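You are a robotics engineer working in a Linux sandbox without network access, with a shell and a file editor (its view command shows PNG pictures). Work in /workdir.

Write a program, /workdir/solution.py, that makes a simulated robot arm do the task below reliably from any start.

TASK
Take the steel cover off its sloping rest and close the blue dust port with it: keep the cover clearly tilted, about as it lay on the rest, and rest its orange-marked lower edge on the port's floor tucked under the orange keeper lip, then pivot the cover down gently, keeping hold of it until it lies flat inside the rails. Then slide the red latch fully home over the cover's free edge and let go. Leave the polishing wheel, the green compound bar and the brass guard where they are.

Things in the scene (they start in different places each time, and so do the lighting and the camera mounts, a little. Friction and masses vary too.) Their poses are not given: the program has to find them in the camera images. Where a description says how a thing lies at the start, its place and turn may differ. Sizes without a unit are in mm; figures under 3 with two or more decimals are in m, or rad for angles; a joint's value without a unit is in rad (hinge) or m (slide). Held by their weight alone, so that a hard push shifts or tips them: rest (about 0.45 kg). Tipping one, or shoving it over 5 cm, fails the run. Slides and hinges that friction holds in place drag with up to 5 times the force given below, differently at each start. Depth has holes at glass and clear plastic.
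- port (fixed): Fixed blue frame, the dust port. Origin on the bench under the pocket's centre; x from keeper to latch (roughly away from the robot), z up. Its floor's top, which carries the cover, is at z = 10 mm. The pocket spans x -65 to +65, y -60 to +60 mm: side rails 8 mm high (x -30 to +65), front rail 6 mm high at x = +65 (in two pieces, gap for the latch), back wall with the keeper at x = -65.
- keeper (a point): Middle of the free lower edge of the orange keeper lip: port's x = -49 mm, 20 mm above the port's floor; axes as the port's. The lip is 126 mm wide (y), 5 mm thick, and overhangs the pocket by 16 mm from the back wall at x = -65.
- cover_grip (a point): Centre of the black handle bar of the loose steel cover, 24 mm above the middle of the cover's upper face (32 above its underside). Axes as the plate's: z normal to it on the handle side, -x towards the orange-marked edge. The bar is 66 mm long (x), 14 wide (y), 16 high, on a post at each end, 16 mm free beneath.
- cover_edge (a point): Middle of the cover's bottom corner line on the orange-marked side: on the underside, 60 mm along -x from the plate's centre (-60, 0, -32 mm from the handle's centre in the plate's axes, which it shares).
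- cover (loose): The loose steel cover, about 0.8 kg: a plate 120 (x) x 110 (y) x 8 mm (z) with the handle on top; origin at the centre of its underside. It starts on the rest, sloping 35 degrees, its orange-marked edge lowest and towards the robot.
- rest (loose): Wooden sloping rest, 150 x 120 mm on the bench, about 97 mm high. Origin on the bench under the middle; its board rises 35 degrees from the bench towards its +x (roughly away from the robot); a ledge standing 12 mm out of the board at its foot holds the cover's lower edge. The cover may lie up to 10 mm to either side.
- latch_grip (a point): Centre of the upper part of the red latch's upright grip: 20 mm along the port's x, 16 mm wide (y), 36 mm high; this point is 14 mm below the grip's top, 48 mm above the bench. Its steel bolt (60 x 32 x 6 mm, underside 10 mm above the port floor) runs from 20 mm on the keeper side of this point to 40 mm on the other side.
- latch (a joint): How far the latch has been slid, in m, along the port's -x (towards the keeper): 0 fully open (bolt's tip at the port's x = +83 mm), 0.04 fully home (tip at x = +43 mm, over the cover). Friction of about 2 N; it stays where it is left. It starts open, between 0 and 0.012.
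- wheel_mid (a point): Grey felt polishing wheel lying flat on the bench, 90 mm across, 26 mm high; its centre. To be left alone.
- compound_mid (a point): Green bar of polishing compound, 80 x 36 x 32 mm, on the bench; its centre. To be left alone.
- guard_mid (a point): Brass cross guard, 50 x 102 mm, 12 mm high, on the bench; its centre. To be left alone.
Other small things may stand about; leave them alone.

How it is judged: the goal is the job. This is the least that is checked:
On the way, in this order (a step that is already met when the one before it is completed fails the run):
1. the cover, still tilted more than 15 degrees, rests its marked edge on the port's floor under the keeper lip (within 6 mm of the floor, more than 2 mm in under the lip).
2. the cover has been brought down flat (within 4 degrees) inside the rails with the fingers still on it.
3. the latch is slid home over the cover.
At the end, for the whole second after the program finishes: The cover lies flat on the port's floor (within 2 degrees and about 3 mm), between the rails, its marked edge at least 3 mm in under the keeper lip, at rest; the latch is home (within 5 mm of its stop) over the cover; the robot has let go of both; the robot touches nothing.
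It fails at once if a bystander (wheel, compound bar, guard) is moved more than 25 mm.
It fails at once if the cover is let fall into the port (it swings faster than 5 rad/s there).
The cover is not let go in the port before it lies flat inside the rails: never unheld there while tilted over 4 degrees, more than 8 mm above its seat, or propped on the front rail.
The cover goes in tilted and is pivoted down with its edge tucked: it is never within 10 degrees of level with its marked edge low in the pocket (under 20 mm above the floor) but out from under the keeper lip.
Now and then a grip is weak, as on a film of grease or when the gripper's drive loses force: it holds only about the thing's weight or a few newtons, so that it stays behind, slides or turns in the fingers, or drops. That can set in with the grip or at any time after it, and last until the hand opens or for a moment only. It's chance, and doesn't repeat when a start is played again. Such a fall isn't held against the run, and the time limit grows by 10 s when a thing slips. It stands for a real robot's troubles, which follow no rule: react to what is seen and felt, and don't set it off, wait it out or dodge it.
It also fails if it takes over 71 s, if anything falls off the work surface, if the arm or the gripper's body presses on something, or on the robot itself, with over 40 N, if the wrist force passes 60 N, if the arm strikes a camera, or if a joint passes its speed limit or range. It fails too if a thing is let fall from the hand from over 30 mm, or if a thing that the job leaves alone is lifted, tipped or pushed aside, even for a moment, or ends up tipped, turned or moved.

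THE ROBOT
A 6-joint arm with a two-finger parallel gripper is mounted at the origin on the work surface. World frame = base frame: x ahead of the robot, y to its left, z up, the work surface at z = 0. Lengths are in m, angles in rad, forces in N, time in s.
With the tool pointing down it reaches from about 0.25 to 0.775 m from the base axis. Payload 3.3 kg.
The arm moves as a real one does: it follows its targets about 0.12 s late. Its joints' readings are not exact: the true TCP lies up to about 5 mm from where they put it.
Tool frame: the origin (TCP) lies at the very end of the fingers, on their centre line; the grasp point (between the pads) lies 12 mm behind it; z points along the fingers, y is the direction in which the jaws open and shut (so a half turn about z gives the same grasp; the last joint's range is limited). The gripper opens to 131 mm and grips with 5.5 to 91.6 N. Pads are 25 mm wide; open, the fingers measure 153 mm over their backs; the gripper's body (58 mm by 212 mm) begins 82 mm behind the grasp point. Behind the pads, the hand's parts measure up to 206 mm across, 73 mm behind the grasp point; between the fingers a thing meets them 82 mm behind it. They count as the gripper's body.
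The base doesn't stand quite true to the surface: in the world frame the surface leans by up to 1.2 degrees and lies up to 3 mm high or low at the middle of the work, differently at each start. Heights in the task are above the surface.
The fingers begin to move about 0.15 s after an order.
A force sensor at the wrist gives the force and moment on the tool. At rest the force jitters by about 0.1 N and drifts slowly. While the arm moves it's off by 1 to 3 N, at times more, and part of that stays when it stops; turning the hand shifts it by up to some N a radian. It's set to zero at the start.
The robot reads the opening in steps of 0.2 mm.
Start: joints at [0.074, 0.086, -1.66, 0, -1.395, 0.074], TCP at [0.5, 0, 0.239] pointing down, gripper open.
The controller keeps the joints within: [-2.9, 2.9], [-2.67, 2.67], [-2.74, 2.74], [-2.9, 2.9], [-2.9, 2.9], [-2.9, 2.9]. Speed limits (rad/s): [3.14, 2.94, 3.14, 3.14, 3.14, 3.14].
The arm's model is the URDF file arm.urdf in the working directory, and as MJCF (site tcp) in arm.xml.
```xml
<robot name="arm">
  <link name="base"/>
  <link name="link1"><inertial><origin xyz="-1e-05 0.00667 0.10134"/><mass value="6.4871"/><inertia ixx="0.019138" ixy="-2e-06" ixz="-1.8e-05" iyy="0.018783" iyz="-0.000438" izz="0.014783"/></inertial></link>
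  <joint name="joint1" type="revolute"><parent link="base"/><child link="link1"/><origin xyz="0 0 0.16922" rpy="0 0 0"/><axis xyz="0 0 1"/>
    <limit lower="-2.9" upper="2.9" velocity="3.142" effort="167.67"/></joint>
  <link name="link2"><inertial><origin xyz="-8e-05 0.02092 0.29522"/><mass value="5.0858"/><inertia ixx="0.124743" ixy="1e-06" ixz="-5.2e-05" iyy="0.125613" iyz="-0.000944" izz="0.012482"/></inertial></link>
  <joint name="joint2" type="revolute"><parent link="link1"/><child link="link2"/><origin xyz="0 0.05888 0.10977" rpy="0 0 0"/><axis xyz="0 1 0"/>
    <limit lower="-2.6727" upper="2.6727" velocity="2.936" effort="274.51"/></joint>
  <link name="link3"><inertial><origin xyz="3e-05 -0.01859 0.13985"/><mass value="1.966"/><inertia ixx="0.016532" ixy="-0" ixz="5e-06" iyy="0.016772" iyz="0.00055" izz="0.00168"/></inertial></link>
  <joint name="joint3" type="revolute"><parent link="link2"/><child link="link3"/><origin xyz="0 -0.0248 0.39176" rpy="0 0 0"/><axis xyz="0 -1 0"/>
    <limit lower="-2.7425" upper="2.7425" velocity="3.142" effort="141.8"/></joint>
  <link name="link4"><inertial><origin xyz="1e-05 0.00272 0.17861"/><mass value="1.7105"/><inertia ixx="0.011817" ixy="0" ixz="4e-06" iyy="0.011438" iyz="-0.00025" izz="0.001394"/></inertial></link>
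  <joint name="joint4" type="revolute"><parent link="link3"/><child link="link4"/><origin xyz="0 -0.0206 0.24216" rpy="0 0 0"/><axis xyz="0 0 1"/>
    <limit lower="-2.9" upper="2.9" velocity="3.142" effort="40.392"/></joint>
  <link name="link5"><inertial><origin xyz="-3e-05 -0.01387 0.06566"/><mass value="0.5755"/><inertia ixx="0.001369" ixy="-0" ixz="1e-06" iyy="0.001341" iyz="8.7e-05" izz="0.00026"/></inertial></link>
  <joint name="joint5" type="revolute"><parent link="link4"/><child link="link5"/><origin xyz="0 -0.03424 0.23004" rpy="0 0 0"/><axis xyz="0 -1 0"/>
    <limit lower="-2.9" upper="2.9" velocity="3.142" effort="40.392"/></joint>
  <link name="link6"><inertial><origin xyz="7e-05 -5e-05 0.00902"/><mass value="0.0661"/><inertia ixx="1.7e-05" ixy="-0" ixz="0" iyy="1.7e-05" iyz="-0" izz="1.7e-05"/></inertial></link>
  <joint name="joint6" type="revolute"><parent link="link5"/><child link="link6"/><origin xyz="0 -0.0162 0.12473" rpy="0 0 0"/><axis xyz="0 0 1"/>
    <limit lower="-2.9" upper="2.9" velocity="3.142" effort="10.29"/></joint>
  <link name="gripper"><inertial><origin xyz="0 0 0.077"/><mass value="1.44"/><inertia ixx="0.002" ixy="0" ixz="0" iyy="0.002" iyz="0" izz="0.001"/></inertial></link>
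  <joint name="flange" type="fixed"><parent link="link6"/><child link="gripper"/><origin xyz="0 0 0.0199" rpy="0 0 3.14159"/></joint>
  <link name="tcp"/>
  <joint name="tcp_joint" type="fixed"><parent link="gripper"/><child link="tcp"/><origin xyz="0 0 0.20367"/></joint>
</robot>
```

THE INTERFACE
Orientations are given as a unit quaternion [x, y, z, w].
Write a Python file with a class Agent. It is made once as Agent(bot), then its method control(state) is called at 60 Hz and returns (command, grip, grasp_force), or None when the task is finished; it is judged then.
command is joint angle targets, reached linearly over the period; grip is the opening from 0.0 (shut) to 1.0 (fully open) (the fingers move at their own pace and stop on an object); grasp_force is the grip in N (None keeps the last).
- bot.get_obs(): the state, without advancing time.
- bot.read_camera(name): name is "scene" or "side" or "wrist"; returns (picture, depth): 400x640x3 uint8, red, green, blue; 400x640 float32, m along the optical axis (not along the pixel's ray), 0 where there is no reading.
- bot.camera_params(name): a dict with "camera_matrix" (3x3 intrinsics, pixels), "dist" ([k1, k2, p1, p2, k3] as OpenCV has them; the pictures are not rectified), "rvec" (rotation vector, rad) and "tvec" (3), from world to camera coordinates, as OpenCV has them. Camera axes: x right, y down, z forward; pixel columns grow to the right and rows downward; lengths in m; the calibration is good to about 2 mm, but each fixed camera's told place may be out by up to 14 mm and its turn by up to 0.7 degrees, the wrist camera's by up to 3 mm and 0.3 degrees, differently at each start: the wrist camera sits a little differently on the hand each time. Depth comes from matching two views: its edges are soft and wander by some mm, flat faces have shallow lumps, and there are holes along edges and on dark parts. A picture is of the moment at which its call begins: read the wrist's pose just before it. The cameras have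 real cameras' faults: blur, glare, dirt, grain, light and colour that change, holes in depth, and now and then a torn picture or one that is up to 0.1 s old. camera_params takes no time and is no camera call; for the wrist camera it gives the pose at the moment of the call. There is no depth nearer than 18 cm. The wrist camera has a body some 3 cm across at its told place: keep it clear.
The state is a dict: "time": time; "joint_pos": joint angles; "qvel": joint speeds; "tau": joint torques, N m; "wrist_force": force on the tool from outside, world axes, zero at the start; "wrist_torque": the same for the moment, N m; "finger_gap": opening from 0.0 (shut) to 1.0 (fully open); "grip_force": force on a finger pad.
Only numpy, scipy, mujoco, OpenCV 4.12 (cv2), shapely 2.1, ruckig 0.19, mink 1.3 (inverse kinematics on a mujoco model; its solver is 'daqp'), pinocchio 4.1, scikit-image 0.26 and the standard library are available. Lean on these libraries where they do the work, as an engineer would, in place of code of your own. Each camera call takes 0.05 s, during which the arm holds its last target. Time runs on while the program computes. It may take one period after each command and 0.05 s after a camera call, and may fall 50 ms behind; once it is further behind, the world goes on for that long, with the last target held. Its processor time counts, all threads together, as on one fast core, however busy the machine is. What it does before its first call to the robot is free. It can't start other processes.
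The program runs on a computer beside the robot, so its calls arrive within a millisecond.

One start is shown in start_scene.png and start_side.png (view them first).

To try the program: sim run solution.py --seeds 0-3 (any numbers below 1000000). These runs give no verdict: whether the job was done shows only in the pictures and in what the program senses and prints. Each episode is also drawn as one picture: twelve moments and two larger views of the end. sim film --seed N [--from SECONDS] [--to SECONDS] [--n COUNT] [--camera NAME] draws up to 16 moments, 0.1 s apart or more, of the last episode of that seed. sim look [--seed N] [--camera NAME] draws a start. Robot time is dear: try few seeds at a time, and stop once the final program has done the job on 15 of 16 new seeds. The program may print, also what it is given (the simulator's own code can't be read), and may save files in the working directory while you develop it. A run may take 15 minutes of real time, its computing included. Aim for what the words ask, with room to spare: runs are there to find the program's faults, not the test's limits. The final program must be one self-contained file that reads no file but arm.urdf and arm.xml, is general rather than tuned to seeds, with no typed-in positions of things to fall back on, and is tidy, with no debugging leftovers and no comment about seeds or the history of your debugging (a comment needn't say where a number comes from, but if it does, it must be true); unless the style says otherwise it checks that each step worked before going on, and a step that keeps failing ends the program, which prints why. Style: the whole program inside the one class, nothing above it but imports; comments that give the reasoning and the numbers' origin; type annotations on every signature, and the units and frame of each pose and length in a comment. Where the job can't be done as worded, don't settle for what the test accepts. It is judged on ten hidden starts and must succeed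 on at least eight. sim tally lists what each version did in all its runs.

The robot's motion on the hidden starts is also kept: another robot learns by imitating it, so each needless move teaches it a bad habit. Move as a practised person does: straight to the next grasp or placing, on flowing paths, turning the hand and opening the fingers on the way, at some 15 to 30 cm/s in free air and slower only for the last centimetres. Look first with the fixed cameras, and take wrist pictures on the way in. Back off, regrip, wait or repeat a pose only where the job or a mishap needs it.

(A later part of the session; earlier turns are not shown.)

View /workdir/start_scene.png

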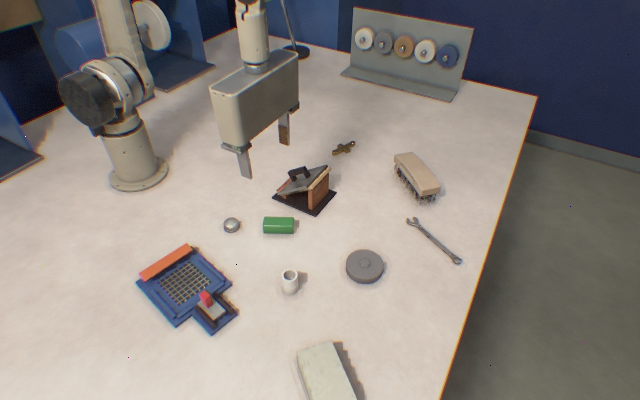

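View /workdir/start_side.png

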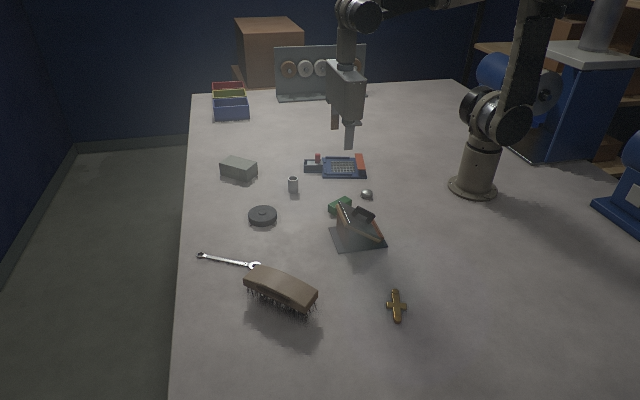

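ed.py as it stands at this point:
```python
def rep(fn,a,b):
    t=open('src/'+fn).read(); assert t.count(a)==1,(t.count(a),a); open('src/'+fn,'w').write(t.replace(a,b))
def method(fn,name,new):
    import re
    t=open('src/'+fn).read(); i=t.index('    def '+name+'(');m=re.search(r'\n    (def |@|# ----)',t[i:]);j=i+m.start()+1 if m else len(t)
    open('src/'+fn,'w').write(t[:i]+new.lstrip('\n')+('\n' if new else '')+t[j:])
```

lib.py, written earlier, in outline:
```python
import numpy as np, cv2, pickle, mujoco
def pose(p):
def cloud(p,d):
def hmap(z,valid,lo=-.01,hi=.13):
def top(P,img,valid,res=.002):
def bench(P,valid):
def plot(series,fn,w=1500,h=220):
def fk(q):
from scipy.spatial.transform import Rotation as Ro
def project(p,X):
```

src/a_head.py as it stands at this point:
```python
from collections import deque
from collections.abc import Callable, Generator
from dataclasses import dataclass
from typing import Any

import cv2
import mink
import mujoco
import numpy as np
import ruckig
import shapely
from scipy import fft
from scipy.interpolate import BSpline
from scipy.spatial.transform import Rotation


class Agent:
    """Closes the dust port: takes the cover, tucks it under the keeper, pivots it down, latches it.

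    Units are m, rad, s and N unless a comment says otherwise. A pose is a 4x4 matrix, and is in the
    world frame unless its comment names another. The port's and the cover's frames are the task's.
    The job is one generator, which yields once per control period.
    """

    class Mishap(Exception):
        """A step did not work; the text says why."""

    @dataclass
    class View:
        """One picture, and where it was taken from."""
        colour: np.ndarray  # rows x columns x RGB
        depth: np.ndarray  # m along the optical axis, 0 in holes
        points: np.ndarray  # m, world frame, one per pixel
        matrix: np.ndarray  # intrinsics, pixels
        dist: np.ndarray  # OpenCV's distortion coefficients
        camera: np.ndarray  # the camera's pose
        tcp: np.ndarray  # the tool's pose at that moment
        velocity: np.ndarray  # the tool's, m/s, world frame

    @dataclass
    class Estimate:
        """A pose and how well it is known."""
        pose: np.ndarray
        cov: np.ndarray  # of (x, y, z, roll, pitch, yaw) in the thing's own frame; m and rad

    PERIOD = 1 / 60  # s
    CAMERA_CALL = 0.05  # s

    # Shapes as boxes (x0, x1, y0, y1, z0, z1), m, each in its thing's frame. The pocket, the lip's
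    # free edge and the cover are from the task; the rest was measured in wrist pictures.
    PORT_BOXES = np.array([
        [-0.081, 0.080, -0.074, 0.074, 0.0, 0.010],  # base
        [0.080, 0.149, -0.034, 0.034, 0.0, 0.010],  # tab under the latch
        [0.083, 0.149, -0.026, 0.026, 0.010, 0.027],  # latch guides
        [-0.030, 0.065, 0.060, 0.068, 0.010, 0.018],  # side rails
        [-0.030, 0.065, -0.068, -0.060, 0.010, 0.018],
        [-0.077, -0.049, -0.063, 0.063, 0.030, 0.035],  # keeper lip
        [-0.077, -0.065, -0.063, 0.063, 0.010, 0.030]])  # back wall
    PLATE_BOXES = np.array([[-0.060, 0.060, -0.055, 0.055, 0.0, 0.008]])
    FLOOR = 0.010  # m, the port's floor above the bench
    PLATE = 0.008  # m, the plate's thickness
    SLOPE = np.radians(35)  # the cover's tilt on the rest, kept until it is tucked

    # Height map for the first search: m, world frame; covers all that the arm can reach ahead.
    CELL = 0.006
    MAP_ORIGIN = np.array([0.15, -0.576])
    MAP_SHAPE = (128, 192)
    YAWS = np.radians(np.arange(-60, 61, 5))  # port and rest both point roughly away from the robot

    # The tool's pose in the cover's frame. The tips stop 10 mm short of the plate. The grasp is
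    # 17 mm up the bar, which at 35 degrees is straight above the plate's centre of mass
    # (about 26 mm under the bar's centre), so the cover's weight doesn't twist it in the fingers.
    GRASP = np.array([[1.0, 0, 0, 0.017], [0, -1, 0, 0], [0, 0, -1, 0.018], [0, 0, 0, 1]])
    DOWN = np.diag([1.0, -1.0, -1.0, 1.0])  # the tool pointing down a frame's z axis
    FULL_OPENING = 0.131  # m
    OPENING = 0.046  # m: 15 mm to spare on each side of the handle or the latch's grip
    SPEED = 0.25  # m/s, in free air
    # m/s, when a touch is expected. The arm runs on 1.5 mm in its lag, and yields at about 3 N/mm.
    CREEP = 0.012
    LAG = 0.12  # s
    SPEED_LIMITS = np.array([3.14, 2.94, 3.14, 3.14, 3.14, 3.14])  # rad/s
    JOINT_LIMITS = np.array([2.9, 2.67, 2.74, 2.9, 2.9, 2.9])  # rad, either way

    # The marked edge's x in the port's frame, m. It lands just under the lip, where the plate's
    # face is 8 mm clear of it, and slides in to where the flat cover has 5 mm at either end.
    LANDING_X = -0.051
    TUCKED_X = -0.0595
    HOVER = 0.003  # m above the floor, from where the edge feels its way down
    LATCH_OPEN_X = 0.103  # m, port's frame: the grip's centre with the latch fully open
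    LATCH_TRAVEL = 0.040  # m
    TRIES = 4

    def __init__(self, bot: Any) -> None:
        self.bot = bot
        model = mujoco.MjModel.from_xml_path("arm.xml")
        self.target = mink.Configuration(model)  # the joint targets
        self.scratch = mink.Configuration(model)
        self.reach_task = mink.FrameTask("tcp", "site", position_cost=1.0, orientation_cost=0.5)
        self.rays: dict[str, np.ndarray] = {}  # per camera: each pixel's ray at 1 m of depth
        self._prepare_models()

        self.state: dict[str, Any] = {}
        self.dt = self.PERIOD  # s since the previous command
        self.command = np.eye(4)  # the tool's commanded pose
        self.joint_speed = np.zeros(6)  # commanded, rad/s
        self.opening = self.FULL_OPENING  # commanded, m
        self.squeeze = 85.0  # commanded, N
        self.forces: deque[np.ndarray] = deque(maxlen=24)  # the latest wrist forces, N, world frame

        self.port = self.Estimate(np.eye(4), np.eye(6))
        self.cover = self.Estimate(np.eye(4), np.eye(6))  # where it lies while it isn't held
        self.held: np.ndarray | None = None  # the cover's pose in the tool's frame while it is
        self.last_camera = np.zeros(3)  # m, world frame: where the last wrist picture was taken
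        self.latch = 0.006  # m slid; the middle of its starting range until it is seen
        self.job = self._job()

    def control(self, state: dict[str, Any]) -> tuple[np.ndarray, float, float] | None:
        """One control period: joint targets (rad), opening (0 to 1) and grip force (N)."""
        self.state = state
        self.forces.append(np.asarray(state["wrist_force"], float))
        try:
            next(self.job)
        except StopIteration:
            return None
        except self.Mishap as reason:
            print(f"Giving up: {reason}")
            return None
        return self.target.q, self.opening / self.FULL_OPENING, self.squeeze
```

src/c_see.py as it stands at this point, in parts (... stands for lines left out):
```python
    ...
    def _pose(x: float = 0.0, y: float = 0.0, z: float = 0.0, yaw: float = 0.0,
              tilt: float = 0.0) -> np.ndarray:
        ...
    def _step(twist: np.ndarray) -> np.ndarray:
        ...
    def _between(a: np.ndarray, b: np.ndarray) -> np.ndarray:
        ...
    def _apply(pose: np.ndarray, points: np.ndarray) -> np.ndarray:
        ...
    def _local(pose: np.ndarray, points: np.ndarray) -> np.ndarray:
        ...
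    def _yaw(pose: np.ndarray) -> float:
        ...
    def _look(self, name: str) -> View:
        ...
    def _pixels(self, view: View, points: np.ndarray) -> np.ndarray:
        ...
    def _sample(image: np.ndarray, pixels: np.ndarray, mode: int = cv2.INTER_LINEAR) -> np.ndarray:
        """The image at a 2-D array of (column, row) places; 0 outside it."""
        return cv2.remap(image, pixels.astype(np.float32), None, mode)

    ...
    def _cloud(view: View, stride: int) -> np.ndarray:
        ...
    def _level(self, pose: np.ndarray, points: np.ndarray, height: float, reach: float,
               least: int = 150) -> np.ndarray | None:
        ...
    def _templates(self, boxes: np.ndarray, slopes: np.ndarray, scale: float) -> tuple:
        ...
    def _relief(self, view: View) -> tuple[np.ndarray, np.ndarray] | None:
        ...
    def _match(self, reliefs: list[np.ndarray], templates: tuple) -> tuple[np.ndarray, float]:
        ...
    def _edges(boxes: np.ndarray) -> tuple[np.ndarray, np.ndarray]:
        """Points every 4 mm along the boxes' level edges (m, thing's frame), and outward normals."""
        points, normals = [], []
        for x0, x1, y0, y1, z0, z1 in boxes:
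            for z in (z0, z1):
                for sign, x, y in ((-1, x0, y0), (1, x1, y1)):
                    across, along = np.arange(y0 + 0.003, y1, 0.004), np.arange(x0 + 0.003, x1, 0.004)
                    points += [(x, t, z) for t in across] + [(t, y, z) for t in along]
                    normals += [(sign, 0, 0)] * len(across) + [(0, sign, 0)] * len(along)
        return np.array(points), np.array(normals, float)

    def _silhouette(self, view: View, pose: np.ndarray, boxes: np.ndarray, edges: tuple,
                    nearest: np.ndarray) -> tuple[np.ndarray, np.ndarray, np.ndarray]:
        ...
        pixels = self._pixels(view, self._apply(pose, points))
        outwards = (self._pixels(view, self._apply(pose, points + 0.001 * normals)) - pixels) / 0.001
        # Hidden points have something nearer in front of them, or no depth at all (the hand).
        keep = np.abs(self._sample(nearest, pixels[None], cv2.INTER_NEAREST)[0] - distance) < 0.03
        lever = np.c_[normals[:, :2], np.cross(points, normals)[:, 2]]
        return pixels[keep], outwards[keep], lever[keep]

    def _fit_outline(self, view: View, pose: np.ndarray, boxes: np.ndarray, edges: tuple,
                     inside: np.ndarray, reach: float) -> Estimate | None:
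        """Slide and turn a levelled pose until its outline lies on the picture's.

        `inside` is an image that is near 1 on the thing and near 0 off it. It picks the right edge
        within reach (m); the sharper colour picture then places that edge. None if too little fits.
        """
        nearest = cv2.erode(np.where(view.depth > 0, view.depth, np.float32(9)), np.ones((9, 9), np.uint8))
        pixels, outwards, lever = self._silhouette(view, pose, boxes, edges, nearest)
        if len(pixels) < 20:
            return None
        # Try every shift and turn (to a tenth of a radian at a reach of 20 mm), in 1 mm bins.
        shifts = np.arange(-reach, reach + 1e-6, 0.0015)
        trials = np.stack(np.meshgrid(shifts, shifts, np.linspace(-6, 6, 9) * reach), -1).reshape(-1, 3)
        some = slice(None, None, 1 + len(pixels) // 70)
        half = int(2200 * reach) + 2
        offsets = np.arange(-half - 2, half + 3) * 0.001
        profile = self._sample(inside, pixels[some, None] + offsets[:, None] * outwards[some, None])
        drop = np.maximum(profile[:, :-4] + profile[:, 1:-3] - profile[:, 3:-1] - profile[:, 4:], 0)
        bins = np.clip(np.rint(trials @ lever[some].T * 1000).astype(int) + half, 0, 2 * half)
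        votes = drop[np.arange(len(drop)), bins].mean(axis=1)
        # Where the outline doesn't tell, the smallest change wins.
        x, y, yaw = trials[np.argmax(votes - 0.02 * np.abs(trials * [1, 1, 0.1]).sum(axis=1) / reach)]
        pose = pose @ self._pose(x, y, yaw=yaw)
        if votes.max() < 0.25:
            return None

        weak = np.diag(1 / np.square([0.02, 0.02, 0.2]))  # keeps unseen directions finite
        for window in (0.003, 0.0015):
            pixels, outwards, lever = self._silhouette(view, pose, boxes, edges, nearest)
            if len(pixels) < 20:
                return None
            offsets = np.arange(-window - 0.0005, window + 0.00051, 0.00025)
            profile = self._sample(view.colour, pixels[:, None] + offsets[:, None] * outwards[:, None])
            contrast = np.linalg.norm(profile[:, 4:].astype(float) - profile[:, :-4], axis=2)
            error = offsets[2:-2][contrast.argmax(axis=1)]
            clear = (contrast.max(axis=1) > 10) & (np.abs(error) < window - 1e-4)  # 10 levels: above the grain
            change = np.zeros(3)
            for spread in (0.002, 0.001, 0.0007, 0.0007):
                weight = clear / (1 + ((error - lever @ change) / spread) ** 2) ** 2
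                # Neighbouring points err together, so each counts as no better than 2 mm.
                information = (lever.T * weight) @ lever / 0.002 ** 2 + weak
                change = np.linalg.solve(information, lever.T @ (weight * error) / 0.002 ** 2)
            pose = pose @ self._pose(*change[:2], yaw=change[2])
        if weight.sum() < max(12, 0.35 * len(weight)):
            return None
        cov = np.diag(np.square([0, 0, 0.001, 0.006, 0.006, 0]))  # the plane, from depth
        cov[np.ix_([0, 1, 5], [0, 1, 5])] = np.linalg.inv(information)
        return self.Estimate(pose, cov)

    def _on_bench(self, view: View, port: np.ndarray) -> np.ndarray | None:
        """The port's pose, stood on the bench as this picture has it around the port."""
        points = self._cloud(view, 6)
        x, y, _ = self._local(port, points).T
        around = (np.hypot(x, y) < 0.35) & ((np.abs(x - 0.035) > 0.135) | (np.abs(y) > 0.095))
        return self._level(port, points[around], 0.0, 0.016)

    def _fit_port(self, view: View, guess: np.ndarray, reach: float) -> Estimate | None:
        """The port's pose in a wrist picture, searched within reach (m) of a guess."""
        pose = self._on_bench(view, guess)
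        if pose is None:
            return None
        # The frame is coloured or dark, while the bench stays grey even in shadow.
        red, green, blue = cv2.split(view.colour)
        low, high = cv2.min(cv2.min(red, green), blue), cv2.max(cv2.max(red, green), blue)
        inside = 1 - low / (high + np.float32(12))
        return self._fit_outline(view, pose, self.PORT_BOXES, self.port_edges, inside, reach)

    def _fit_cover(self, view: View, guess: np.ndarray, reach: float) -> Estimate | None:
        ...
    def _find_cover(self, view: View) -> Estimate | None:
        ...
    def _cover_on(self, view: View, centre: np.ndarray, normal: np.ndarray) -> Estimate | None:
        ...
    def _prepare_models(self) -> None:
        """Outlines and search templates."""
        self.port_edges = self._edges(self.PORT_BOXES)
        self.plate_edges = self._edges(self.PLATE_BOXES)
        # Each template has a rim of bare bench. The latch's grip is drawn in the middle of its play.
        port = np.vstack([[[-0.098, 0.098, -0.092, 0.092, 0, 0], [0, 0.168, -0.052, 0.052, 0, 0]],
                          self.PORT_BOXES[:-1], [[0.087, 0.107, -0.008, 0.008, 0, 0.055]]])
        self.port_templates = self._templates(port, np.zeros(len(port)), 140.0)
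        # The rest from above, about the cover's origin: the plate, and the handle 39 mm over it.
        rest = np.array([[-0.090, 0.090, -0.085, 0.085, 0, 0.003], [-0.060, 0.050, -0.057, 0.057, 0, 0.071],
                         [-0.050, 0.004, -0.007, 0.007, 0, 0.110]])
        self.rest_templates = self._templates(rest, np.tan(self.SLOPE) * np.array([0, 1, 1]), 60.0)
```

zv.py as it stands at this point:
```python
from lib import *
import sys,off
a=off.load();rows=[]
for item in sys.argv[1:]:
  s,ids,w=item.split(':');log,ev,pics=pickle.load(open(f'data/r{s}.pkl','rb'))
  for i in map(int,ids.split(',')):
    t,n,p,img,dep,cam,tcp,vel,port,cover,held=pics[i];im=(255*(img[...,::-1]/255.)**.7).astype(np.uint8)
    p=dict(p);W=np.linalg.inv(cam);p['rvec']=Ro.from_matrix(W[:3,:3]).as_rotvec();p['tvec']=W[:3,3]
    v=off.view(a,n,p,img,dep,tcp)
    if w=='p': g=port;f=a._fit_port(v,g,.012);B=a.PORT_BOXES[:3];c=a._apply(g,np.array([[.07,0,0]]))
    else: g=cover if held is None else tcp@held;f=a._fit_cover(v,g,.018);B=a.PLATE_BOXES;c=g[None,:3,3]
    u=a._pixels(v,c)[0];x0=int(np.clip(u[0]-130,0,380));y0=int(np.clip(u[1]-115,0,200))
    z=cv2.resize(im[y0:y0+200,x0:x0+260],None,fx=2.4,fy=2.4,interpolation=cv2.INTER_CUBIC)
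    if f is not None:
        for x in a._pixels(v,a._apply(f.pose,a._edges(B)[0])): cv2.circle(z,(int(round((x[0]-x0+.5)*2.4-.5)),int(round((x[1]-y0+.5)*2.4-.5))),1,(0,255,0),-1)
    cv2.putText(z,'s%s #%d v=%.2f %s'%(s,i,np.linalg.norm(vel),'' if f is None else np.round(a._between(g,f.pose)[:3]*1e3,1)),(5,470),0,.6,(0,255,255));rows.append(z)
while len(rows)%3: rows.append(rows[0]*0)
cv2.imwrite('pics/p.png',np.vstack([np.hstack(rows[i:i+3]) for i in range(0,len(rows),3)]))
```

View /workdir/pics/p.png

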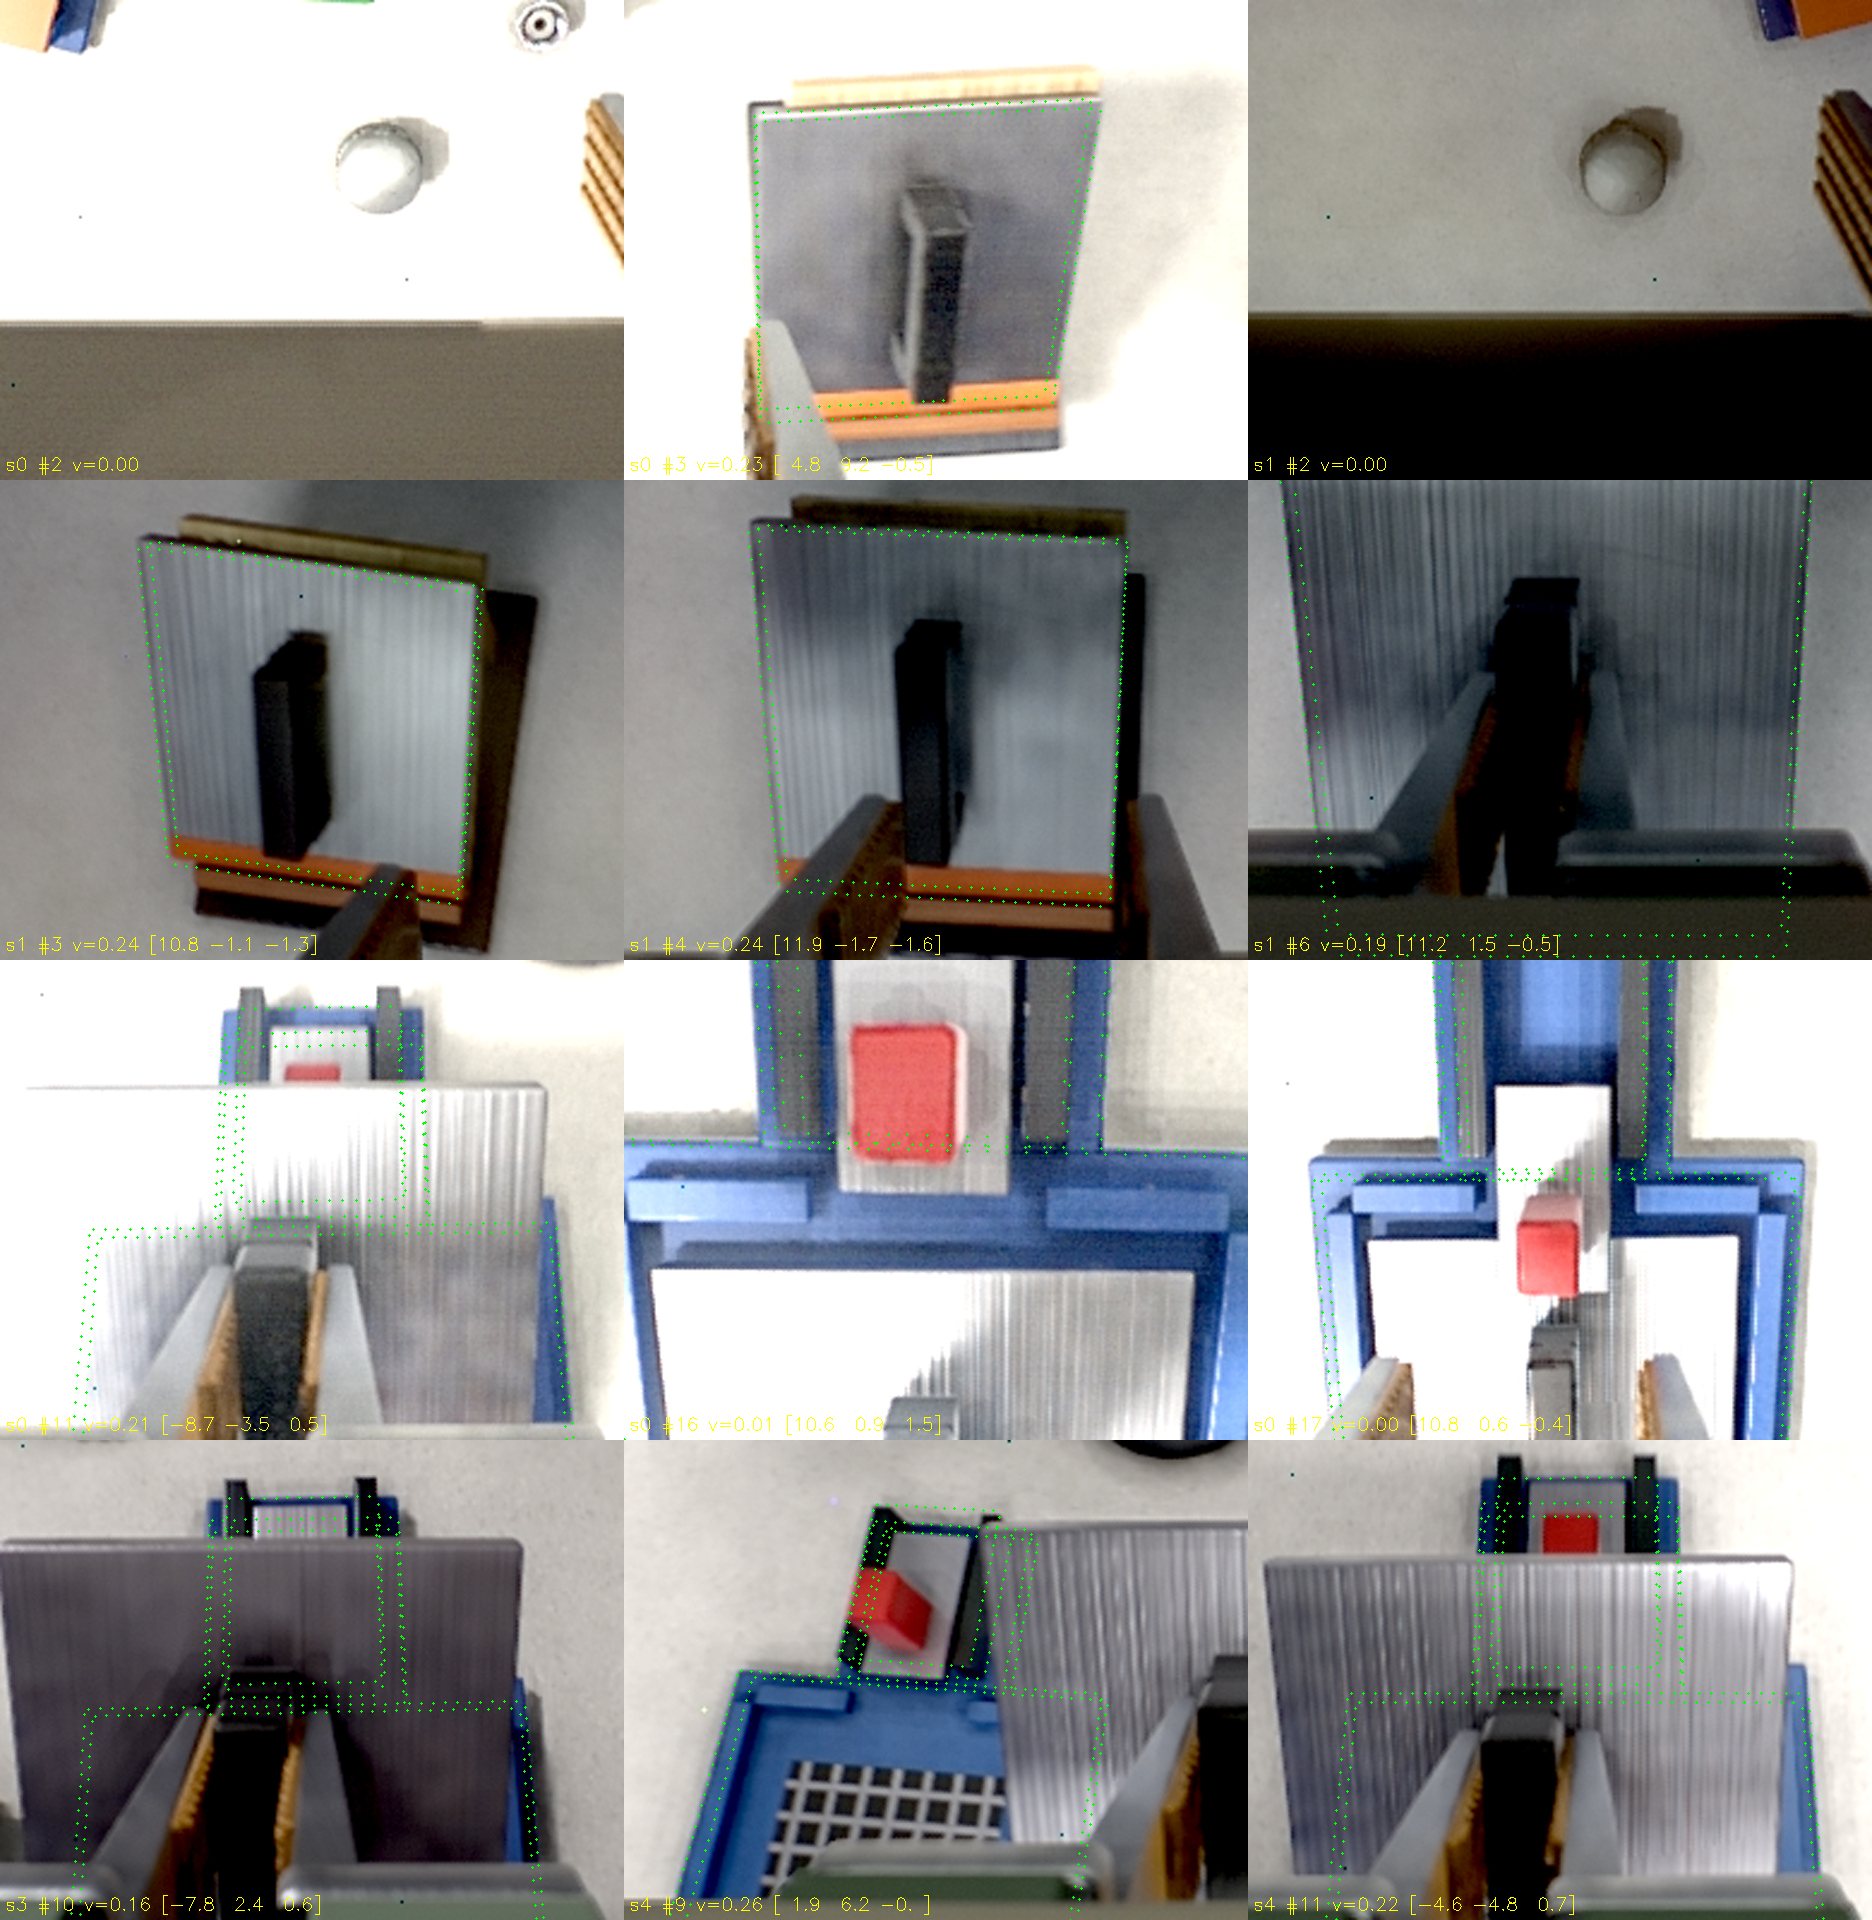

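```bash
cd /workdir; cat > e2.py <<'E'
from ed import *
rep('a_head.py','''        [0.083, 0.149, -0.026, 0.026, 0.010, 0.027],  # latch guides
''','''        [0.083, 0.149, 0.018, 0.026, 0.010, 0.027],  # latch guides
        [0.083, 0.149, -0.026, -0.018, 0.010, 0.027],
''')
rep('a_head.py','''    PLATE_BOXES = np.array([[-0.060, 0.060, -0.055, 0.055, 0.0, 0.008]])
''','''    PLATE_BOXES = np.array([[-0.060, 0.060, -0.055, 0.055, 0.008, 0.008]])  # its upper face only
''')
rep('c_see.py','for z in (z0, z1):','for z in {z0, z1}:')
rep('c_see.py','''        self.port_edges = self._edges(self.PORT_BOXES)
''','''        points, normals = self._edges(self.PORT_BOXES)
        fixed = (points[:, 0] < 0.14) | (np.abs(points[:, 1]) > 0.018)  # the bolt may hide the tab's end
        self.port_edges = points[fixed], normals[fixed]
''')
rep('c_see.py','''self.PORT_BOXES[:-1], [[0.087, 0.107, -0.008, 0.008, 0, 0.055]]])''','''self.PORT_BOXES[:-1],
                          [[0.077, 0.137, -0.018, 0.018, 0, 0.026], [0.087, 0.107, -0.008, 0.008, 0, 0.055]]])''')
rep('c_see.py',"The latch's grip is drawn in the middle of its play.","The latch is drawn in the middle of its starting range.")
method('c_see.py','_fit_outline','''
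    def _fit_outline(self, view: View, pose: np.ndarray, boxes: np.ndarray, edges: tuple,
                     inside: np.ndarray, reach: float) -> Estimate | None:
        """Slide and turn a levelled pose until its outline lies on the picture's.

        `inside` is an image that is near 1 on the thing and near 0 off it. It picks the right edge
        within reach (m); the sharper colour picture then places that edge. None if too little fits.
        """
        nearest = cv2.erode(np.where(view.depth > 0, view.depth, np.float32(9)), np.ones((11, 11), np.uint8))
        nearest[:3] = nearest[-3:] = nearest[:, :3] = nearest[:, -3:] = 0
        pixels, outwards, lever = self._silhouette(view, pose, boxes, edges, nearest)
        if len(pixels) < 16:
            return None

        def across(image: np.ndarray, offsets: np.ndarray, some: slice = slice(None)) -> np.ndarray:
            """The image at offsets (m) outwards of each outline point."""
            return self._sample(image, pixels[some, None] + offsets[:, None] * outwards[some, None]).astype(float)

        # Each trial shift and turn gets the votes of the points at which `inside` then drops.
        shifts = np.arange(-reach, reach + 1e-6, 0.0015)
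        trials = np.stack(np.meshgrid(shifts, shifts, np.linspace(-6, 6, 9) * reach), -1).reshape(-1, 3)
        some = slice(None, None, 1 + len(pixels) // 70)
        half = int(2200 * reach) + 2  # bins of 1 mm to either side
        profile = across(inside, np.arange(-half - 2, half + 3) * 0.001, some)
        drop = np.maximum(profile[:, :-4] + profile[:, 1:-3] - profile[:, 3:-1] - profile[:, 4:], 0)
        bins = np.clip(np.rint(trials @ lever[some].T * 1000).astype(int) + half, 0, 2 * half)
        votes = drop[np.arange(len(drop)), bins].mean(axis=1)
        if votes.max() < 0.25:
            return None
        # Where the outline doesn't tell, the smallest change wins.
        x, y, yaw = trials[np.argmax(votes - 0.03 * np.abs(trials * [1, 1, 0.1]).sum(axis=1) / reach)]
        pose = pose @ self._pose(x, y, yaw=yaw)

        weak = np.diag(1 / np.square([0.02, 0.02, 0.2]))  # keeps unseen directions finite
        for image, window in ((inside, 0.003), (view.colour, 0.002)):
            pixels, outwards, lever = self._silhouette(view, pose, boxes, edges, nearest)
            if len(pixels) < 16:
                return None
            offsets = np.arange(-window - 0.00075, window + 0.00076, 0.00025)
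            profile = across(image, offsets)
            step = profile[:, :-6] - profile[:, 6:]
            # Scaled so that 1 is just above the grain: 0.1 of `inside`, or 10 levels of colour.
            contrast = step / 0.1 if image is inside else np.linalg.norm(step, axis=2) / 10
            error = offsets[3:-3][contrast.argmax(axis=1)]
            clear = (contrast.max(axis=1) > 1) & (np.abs(error) < window - 1e-4)
            change = np.zeros(3)
            for spread in (0.003, 0.002, 0.001, 0.001):
                weight = clear / (1 + ((error - lever @ change) / spread) ** 2) ** 2
                # Neighbouring points err together, so each counts as no better than 3 mm.
                information = (lever.T * weight) @ lever / 0.003 ** 2 + weak
                change = np.linalg.solve(information, lever.T @ (weight * error) / 0.003 ** 2)
            pose = pose @ self._pose(*change[:2], yaw=change[2])
            if getattr(self,'nocol',0): break
        if weight.sum() < max(10, 0.35 * len(weight)):
            return None
        cov = np.diag(np.square([0, 0, 0.001, 0.006, 0.006, 0]))  # the plane, from depth
        cov[np.ix_([0, 1, 5], [0, 1, 5])] = np.linalg.inv(information)
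        return self.Estimate(pose, cov)
''')
rep('c_see.py','''places; 0 outside it."""
        return cv2.remap(image, pixels.astype(np.float32), None, mode)''','''places. Its border is no edge: it is continued."""
        return cv2.remap(image, pixels.astype(np.float32), None, mode, borderMode=cv2.BORDER_REPLICATE)''')
E
python e2.py
cat > ev.py <<'E'
from lib import *
import sys,off
a=off.load()
def getv(pic):
    t,n,p,img,dep,cam,tcp,vel,port,cover,held=pic
    p=dict(p);W=np.linalg.inv(cam);p['rvec']=Ro.from_matrix(W[:3,:3]).as_rotvec();p['tvec']=W[:3,3]
    v=off.view(a,n,p,img,dep,tcp);v.velocity=vel;return v
def d(A,B):
    return '%-19s'%'none' if B is None else '%5.1f%5.1f%5.1f%4.1f'%tuple(a._between(A,B)[[0,1,2,5]]*[1e3,1e3,1e3,57.3])
if __name__=='__main__':
  for s in sys.argv[1].split(','):
    log,ev,pics=pickle.load(open(f'data/r{s}.pkl','rb'));V=[getv(p) for p in pics];print('seed',s)
    ref=a._fit_port(V[14],pics[3][8],.015).pose
    cref=a._fit_cover(V[5],pics[3][9],.018).pose
    for i in range(2,min(18,len(V))):
        v=V[i];held=pics[i][10];o='%2d v%s '%(i,np.array2string(v.velocity@ref[:3,:3],precision=2,floatmode='fixed',sign=' '))
        for nc in (0,1):
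            a.nocol=nc;f=a._fit_port(v,ref@a._pose(.004,-.003,0,.01),.012);o+=d(ref,f and f.pose)+' '
            if not nc: o+='%-12s'%('' if f is None else np.array2string(np.sqrt(np.diag(f.cov))[:2]*1e3,precision=1))
        o+='|'
        for nc in (0,1):
            a.nocol=nc
            if i<6: f=a._fit_cover(v,cref@a._pose(.004,-.003,0,.01),.015);o+=d(cref,f and f.pose)+' '
            elif held is not None: f=a._fit_cover(v,v.tcp@held,.012);o+=d(v.tcp@np.linalg.inv(a.GRASP),f and f.pose)+' '
        print(o)
E
python ev.py 0,1,2,3,4,5
```

```text
seed 0
 2 v[ 0.00  0.00  0.00]  -1.0  4.1  0.4-0.1 [0.7 0.4]     0.0  4.0  0.4-0.1 |none                  0.4  0.2  0.1 0.5 
 3 v[ 0.06 -0.22 -0.06]  -0.1  5.8  0.4-0.5 [1.3 0.6]     0.6  6.4  0.4-0.5 | -1.3  0.6 -0.5 0.1  -0.6  0.6 -0.5 0.3 
 4 v[ 0.07 -0.15 -0.17]   0.9  6.0  0.8-0.3 [1.8 2.1]     0.4  6.9  0.8-0.2 |  0.0  0.3 -0.3-0.3  -0.4  0.8 -0.3 0.3 
 5 v[ 0.13 -0.05 -0.19] none                            none                |  0.1  0.1  0.0 0.0  -0.6  0.9  0.0-0.0 
 6 v[ 0.00  0.03  0.17] none                            none                |  4.2 -1.6  1.3 0.4   3.1 -0.7  1.3-0.1 
 7 v[-0.04  0.24  0.02]  -1.3  2.6 -0.1 1.0 [1.3 1.3]    -1.3  3.6 -0.1 0.8 |  3.6 -1.8  1.2 1.3   3.1 -0.6  1.2-0.1 
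 8 v[-0.03  0.20  0.00]  -0.4  1.7 -0.6 0.6 [1.2 1.5]    -0.2  1.6 -0.6 0.7 |  3.4 -1.6  1.3 0.8   2.9 -0.3  1.3 0.1 
 9 v[-0.02  0.22 -0.01]  -0.2  0.6 -1.1 0.5 [2.6 2.4]     0.1  0.5 -1.1 0.8 |  3.3 -1.3  1.2 0.8   3.1 -0.4  1.2 0.0 
10 v[-0.07  0.13 -0.17] none                            none                |  3.0 -1.6  1.2 0.5   3.1 -0.2  1.2-0.5 
11 v[-0.12  0.03 -0.17]  -1.1 -0.8 -0.6 0.4 [1.5 1.1]    -0.5 -0.5 -0.6 0.3 |  2.9 -1.6  1.2 0.4   3.1 -0.1  1.2-0.5 
12 v[-0.11 -0.01 -0.14]  -1.5 -0.5 -0.5 0.3 [1.5 0.9]    -0.8 -0.2 -0.5 0.1 |  2.9 -1.3  1.2 0.5   3.0 -0.3  1.2-0.3 
13 v[-0.01 -0.01  0.00]   0.1 -0.2 -0.4 0.0 [0.6 0.6]    -0.0 -0.1 -0.4-0.0 |  5.5 -1.3  1.0 0.0   4.3 -0.6  1.0-0.4 
14 v[ 0.02  0.00 -0.03]   0.0  0.0  0.0-0.0 [0.7 0.6]    -0.2  0.1  0.0-0.0 |  8.7 -1.6  0.5-0.3   7.4 -0.7  0.4-0.6 
15 v[ 0.02  0.00 -0.04]   0.2  0.7  0.9-0.1 [0.7 0.6]     0.1  0.8  0.9-0.1 |  6.6 -1.3  0.3-0.6   7.2 -0.7  0.3-0.9 
16 v[ 0.01 -0.00  0.00]  -0.6  1.2  2.0-0.2 [0.9 0.6]    -0.4  1.4  2.0-0.3 |  6.4 -1.1  0.3-0.4   7.0 -0.9  0.4-0.6 
17 v[-0.00 -0.00  0.00]  -2.1  1.5  1.3 0.2 [1.  0.6]    -0.9  1.8  1.3-0.1 |
seed 1
 2 v[ 0.00 -0.00  0.00]   0.4  0.2  0.0 0.1 [0.5 0.3]     0.5  0.0  0.0 0.0 |none                -12.3 -2.4  1.0-0.6 
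 3 v[ 0.14  0.17 -0.09]   3.6 -2.4  0.1 0.7 [1.2 0.5]     3.9 -2.8  0.1 0.8 | -1.0 -0.6  0.1 0.5   0.0 -1.5  0.1 0.3 
 4 v[ 0.16  0.12 -0.15]   3.4 -3.1  0.6 0.9 [1.  0.9]     3.7 -3.5  0.6 1.1 | -0.7 -0.8 -0.1 0.5   0.3 -0.5 -0.1 0.6 
 5 v[ 0.15  0.01 -0.19]   3.7 -4.0  0.8 1.3 [0.9 1.9]     3.6 -4.0  0.8 1.2 | -0.5 -0.9 -0.1-0.0  -0.1  0.1 -0.0-0.1 
 6 v[-0.00 -0.02  0.19]   3.2 -1.9  1.1-0.8 [ 2.3 10.9]   3.3 -3.0  1.1-0.4 | 12.1  1.5 -0.5-0.1  12.6  2.4 -0.5-0.1 
 7 v[-0.10 -0.22  0.02]   1.2 -0.4  0.1-0.6 [0.9 1.2]     1.1 -1.2  0.1-0.4 | 12.4  1.8 -0.5-0.2  12.8  2.4 -0.5-0.1 
 8 v[-0.10 -0.21  0.00]   1.9  0.7 -0.3-0.8 [0.7 0.8]     1.5  0.4 -0.3-0.6 | 12.5  1.5 -0.4-0.1  12.8  2.3 -0.4-0.4 
 9 v[-0.08 -0.16 -0.04]   1.0  0.7 -0.4-0.6 [2.1 1.1]     1.6  0.7 -0.4-0.6 | 12.5  2.0 -0.4-0.3  12.8  3.0 -0.4-0.5 
10 v[-0.09 -0.13 -0.16] none                            none                | 14.2  1.8 -0.4-0.4  12.8  2.2 -0.5-0.2 
11 v[-0.13 -0.02 -0.17]  -2.0 -0.0 -0.1 0.0 [1.5 1.2]    -2.4 -0.3 -0.1 0.1 | 13.8  1.5 -0.5 0.1  12.8  1.9 -0.5-0.5 
12 v[-0.11  0.00 -0.14]  -1.6  0.0 -0.1 0.1 [1.3 1. ]    -2.3 -0.2 -0.1 0.0 | 13.4  1.4 -0.5 0.2  12.7  1.8 -0.5-0.1 
13 v[-0.01 -0.00  0.01]   0.2  0.3 -0.2-0.0 [0.8 0.6]    -0.2 -0.0 -0.2 0.1 | 12.8  1.8 -0.4 0.6  13.0  1.7 -0.4-0.5 
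14 v[ 0.02 -0.00 -0.03]   0.4  0.2  0.0-0.0 [0.7 0.6]    -0.0  0.0  0.0-0.0 | 13.2  1.4 -0.5 1.2  13.1  2.0 -0.5 0.3 
15 v[ 0.01 -0.00 -0.04]   0.7  0.1  0.4-0.1 [0.8 0.4]     0.6 -0.2  0.4-0.0 | 12.9  1.6 -0.5 0.7  13.1  1.7 -0.5-0.2 
16 v[ 0.01  0.00 -0.00]   1.5 -0.2  1.0 0.0 [0.5 0.4]     1.6 -0.4  1.0 0.1 | 12.6-10.0 -0.5 0.3  13.1 -9.8 -0.5 0.2 
17 v[-0.00 -0.00  0.00]   5.6 -0.2  1.2 0.0 [0.7 0.6]     4.8 -0.5  1.2 0.1 |
seed 2
 2 v[ 0.00  0.00 -0.00]  -0.6  1.8 -0.3 0.3 [0.7 0.5]    -0.4  2.0 -0.3 0.3 |none                  3.3  1.1  2.7-0.1 
 3 v[-0.02 -0.22 -0.09] none                            none                | -0.2  0.7  0.4-0.4   0.1  1.2  0.4-0.5 
 4 v[ 0.04 -0.18 -0.14] none                            none                |  0.2  0.6 -0.0-1.0  -0.0  0.7 -0.0-0.5 
 5 v[ 0.09 -0.09 -0.21] none                            none                |  0.8  0.9  0.0-1.0   0.0  0.9  0.0-0.2 
 6 v[ 0.00  0.04  0.17] none                            none                |  4.7 -1.1  0.6 0.0   3.3 -0.2  0.6-0.2 
 7 v[ 0.00  0.25 -0.00]   0.6  1.1 -1.9 0.5 [1.2 1.2]    -0.1  1.3 -1.9 1.0 |  4.6 -1.1  0.6 0.1   3.2 -0.2  0.6-0.1 
 8 v[-0.01  0.25 -0.02]   0.7  0.5 -1.5 0.2 [0.8 1.6]     0.2  1.2 -1.5 0.1 |  4.6 -1.1  0.6 0.1   3.4 -0.5  0.6-0.3 
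 9 v[ 0.01  0.26 -0.02]   1.1 -9.5 -1.4 0.6 [1.7 1.4]     1.6-10.2 -1.4 1.5 |  4.5 -1.0  0.6 0.2   3.1 -0.4  0.6-0.3 
10 v[-0.05  0.14 -0.18]  -0.3 -0.4 -0.5 0.3 [1.5 8. ]    -1.0 -0.1 -0.5 0.2 |  4.6 -1.0  0.6-0.0   3.3  0.5  0.5-0.3 
11 v[-0.08  0.07 -0.15]  -0.3 -0.8 -0.3 0.5 [1.5 1.2]    -0.4 -0.8 -0.3 0.4 |  4.5 -1.2  0.6 0.1   3.1 -0.5  0.6-0.1 
12 v[-0.00  0.03 -0.05]   0.0 -0.6 -0.4 0.3 [1.4 0.9]    -0.8 -0.5 -0.4 0.2 |  4.8 -1.2  0.6 0.1   3.4 -0.6  0.5-0.2 
13 v[-0.02 -0.01 -0.02]   0.5 -0.4 -0.3 0.1 [0.6 0.7]     0.0 -0.3 -0.3 0.0 |  5.0 -1.1  0.5-0.0   3.5 -0.6  0.5-0.2 
14 v[ 0.02  0.00 -0.03]   0.3 -0.1  0.0 0.1 [0.6 0.6]     0.1  0.1  0.0-0.0 |  4.7 -0.8  0.4-0.7   3.9 -0.5  0.4-0.8 
15 v[ 0.02  0.00 -0.04]   0.4  0.5  0.6 0.1 [0.6 0.5]     0.2  0.3  0.6 0.1 |  3.2 -1.1  0.4 0.3   3.7 -0.6  0.4-0.3 
16 v[ 0.01 -0.00 -0.00]   0.5  1.1  1.5 0.1 [0.7 0.5]     0.0  1.1  1.5 0.1 | 13.4  9.7  0.5 0.1  13.7 11.0  0.5 0.0 
17 v[-0.00 -0.00 -0.00]   0.1  1.3  1.5 0.0 [0.7 0.6]    -0.4  1.4  1.5-0.0 |
seed 3
 2 v[ 0.00 -0.00  0.00]   0.3  1.0 -0.7-0.2 [0.5 0.4]     0.9  0.6 -0.7 0.0 |none                  2.1  1.0  1.0 0.2 
 3 v[ 0.03  0.15 -0.06]  -3.4 -1.0 -1.0 0.0 [1.5 0.3]    -2.9 -0.9 -1.0-0.0 | -0.3 -0.6  0.0 0.4   0.5 -0.1  0.0 0.2 
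 4 v[ 0.06  0.11 -0.14]  -2.8 -1.8 -0.6 0.1 [0.9 0.4]    -2.8 -2.2 -0.6 0.2 |  0.2 -1.2  0.0 1.1   0.0 -1.0  0.0 0.4 
 5 v[ 0.11  0.01 -0.21]  -2.8 -2.3 -0.2 0.2 [1.1 0.5]    -2.8 -2.7 -0.2 0.3 |  1.0 -1.0 -0.0 0.4  -0.0 -0.0 -0.0 0.0 
 6 v[ 0.01 -0.01  0.17]   0.5 -3.0  0.0-0.3 [0.8 0.4]     0.5 -3.1  0.0-0.3 |  3.2 -0.5  0.0-0.0   1.7  0.3  0.0-0.1 
 7 v[ 0.04 -0.08  0.23]   0.7 -2.7 -0.2-0.3 [0.8 0.4]     0.8 -2.9 -0.2-0.4 |  3.2 -0.4  0.0-0.1   1.7  0.1  0.0-0.3 
 8 v[ 0.00 -0.24  0.03]  -1.3 -1.1 -0.8-0.5 [0.6 0.4]    -2.4 -1.0 -0.8-0.8 |  3.2 -0.4  0.0-0.1   1.7  0.3  0.0-0.1 
 9 v[ 0.00 -0.22 -0.01]  -0.1 -0.3 -0.9-0.3 [0.9 0.6]    -0.3  0.2 -0.9-0.3 |  3.2 -0.5 -0.1-0.1   1.6  0.3 -0.1-0.2 
10 v[-0.02 -0.08 -0.14]  -0.4  0.4 -0.3-0.1 [1.5 1.4]    -0.3 -0.2 -0.3 0.1 |  3.2 -0.5  0.0-0.1   1.6  0.1  0.0-0.2 
11 v[-0.12 -0.02 -0.16]  -1.4  0.3 -0.2-0.1 [1.5 1.4]    -2.4 -0.3 -0.2 0.1 |  3.2 -0.5  0.0-0.0   1.7 -0.1  0.0-0.2 
12 v[-0.16  0.02 -0.17]  -2.1  0.1 -0.1 0.0 [1.4 1. ]    -2.2 -0.2 -0.1 0.1 |  3.2 -0.6  0.0 0.1   1.8 -0.3  0.0-0.1 
13 v[-0.01 -0.01  0.02]  -0.1  0.3 -0.2-0.1 [0.6 0.7]    -0.4  0.1 -0.2 0.0 |  3.0 -0.7 -0.3 1.4   2.8  0.8 -0.3-0.1 
14 v[ 0.02  0.00 -0.03]   0.1  0.3  0.0-0.1 [0.6 0.6]     0.0  0.1  0.0-0.0 |  3.6 -0.5 -0.5 1.3   3.3  0.4 -0.5 0.2 
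15 v[ 0.02 -0.00 -0.04]   0.9  0.6  0.4-0.1 [0.7 0.5]     0.8  0.4  0.4-0.1 |  3.2 -0.1 -0.5 0.0   3.2  0.2 -0.5 0.0 
16 v[-0.00 -0.00 -0.00]   1.4  0.4  0.8 0.1 [0.8 0.5]     1.2  0.3  0.8-0.1 |  2.9-13.1 -0.6 0.1   3.3-12.7 -0.5-0.3 
17 v[-0.00  0.00 -0.00]   1.4  0.3  0.7 0.3 [0.7 0.7]     1.1  0.3  0.7 0.1 |
seed 4
 2 v[ 0.00  0.00 -0.00]  -2.3  2.5 -0.8-0.0 [0.5 0.3]    -2.2  2.8 -0.8 0.1 |none                  1.7  1.0  0.2 0.5 
 3 v[-0.01 -0.21 -0.10]  -0.6  3.4 -1.1-0.6 [0.8 0.4]    -0.2  3.9 -1.1-0.7 | -1.1 -1.0 -0.3 0.1   0.1  0.2 -0.3-0.0 
 4 v[ 0.06 -0.17 -0.14]   0.6  4.4 -0.8-0.7 [1.2 0.5]     0.5  4.9 -0.8-0.7 | -1.2 -0.8 -0.3 0.3   0.0 -0.4 -0.3 0.5 
 5 v[ 0.12 -0.07 -0.19] none                            none                | -0.8  0.4 -0.0-0.8   0.1  0.1 -0.0 0.1 
 6 v[ 0.00  0.03  0.17] none                            none                |  4.0 -0.3  0.2-0.3   4.3 -0.0  0.2 0.0 
 7 v[ 0.02  0.25  0.07]  -1.2  2.1 -0.6 0.8 [1.1 0.9]    -1.5  2.6 -0.6 0.9 |  4.3  0.1  0.2-0.9   4.3  0.9  0.2-0.1 
 8 v[ 0.01  0.25 -0.01]  -0.4  1.0 -0.8 0.5 [1.  1.6]    -0.8  1.1 -0.8 0.2 |  4.9  0.0  0.2-0.9   4.1  0.2  0.2-0.2 
 9 v[ 0.02  0.26 -0.01]   1.3  8.3 -0.7 0.5 [1.3 1.2]     0.9  8.1 -0.7 0.4 |  5.3 -0.1  0.2-0.9   4.3  0.5  0.2-0.2 
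10 v[-0.03  0.16 -0.18] none                            none                |  5.3 -0.7  0.2 0.4   4.3  0.8  0.2-0.2 
11 v[-0.11  0.02 -0.19]  -0.7 -0.9  0.1 0.3 [1.6 1.1]    -1.1 -0.8  0.1 0.3 |  5.1  0.0  0.2-0.4   4.3  0.2  0.2-0.1 
12 v[-0.10 -0.01 -0.13]  -1.0 -0.6  0.2 0.0 [1.4 1. ]    -2.2 -0.4  0.2-0.0 |  4.6  0.1  0.2-0.3   4.3  0.4  0.2-0.3 
13 v[-0.01  0.00  0.01]   0.4 -0.5  0.1 0.0 [0.6 0.7]    -0.0 -0.4  0.1-0.1 |  6.6  0.4 -0.2-1.2   5.8  0.1 -0.2-0.1 
14 v[ 0.02  0.00 -0.03]   0.3 -0.1  0.0 0.0 [0.6 0.7]     0.0 -0.1  0.0-0.0 |  6.6  0.1 -0.5-1.0   6.8  0.3 -0.5-0.4 
15 v[ 0.02  0.00 -0.04]   0.0  0.6  0.1-0.1 [0.7 0.6]     0.0  0.6  0.1-0.1 |  6.1 -0.5 -0.5-0.1   6.7  0.3 -0.5-0.0 
16 v[-0.00  0.00 -0.00]  -1.2  1.3  0.4-0.3 [0.8 0.6]    -1.1  1.2  0.4-0.2 |  6.2-12.1 -0.5-0.1   6.9-12.0 -0.5-0.9 
17 v[-0.00 -0.00  0.00]  -1.4  1.0  0.3 0.0 [0.7 0.7]    -1.4  1.1  0.3 0.0 |
seed 5
 2 v[ 0.00  0.00  0.00]  -1.2 -0.4 -0.3 0.1 [0.5 0.4]    -1.3 -0.5 -0.3 0.2 | -0.8  0.2 -0.6-0.0   0.7  1.2 -0.5 0.5 
 3 v[ 0.05  0.16 -0.11]  -1.2 -1.7  0.1 0.8 [0.8 0.5]    -1.3 -2.2  0.1 0.7 | -0.4  0.5 -0.9 0.4   0.1  0.5 -0.9 0.2 
 4 v[ 0.07  0.11 -0.12]  -1.1 -2.0  0.7 0.1 [1.  0.6]    -1.2 -2.4  0.7 0.1 | -0.6 -0.3 -0.3 0.8   0.3 -0.9 -0.3 0.5 
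 5 v[ 0.10  0.05 -0.19]  -1.2 -2.8  1.5 0.2 [1.5 1.7]    -1.9 -3.1  1.5 0.2 | -0.3 -1.4  0.0 1.2  -0.0  0.2 -0.0 0.2 
 6 v[-0.01 -0.02  0.12] none                            none                |  1.1 -1.2  0.5-0.0   1.8  0.1  0.5-0.4 
 7 v[-0.02 -0.24  0.07]  -2.3 -0.6  1.1-1.2 [1.1 0.7]    -2.6 -1.0  1.1-1.2 |  3.0 -1.0  0.6-0.3   1.4 -1.2  0.6-0.2 
 8 v[-0.01 -0.25  0.02]  -1.3 -0.9  0.6-0.3 [0.7 0.8]    -1.4 -1.4  0.6-0.1 |  3.1 -1.2  0.5-0.4   1.3 -0.8  0.5-0.3 
 9 v[-0.04 -0.24 -0.03]  -1.2  0.1  0.4-0.3 [0.7 0.5]    -1.2  0.3  0.4-0.5 |  3.0 -0.9  0.6-0.3   1.4  0.3  0.6-0.2 
10 v[ 0.00 -0.21 -0.01]  -0.3  0.9  0.6-0.5 [1.2 1. ]    -0.3  1.0  0.6-0.5 |  3.0 -1.1  0.5-0.2   1.4 -0.6  0.5-0.5 
11 v[-0.04 -0.19 -0.16]  -0.7  0.2  0.9 0.6 [1.4 1.9]    -1.2  0.0  0.9 0.9 |  3.0 -1.2  0.5-0.1   1.4 -0.9  0.5-0.1 
12 v[-0.08 -0.10 -0.17]  -0.9  0.6  1.0-0.1 [1.6 1.5]    -1.6  0.5  1.0-0.2 |  3.0 -0.8  0.5-0.2   1.5  0.5  0.5-0.3 
13 v[-0.11  0.00 -0.14]  -1.7  0.2  1.1 0.1 [1.5 1.3]    -2.5  0.2  1.1 0.1 |  2.8 -1.2  0.5-0.3   1.4  0.3  0.5-0.4 
14 v[ 0.00 -0.00 -0.00]  -0.1  0.1  0.0-0.0 [0.7 0.6]    -0.0 -0.0  0.0 0.0 |  1.2 -1.0  0.5 0.0   2.0 -0.6  0.5 0.0 
15 v[-0.00  0.00  0.00]   0.7  0.1  0.1 0.1 [1.  0.8]     0.9  0.1  0.1-0.2 |
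```

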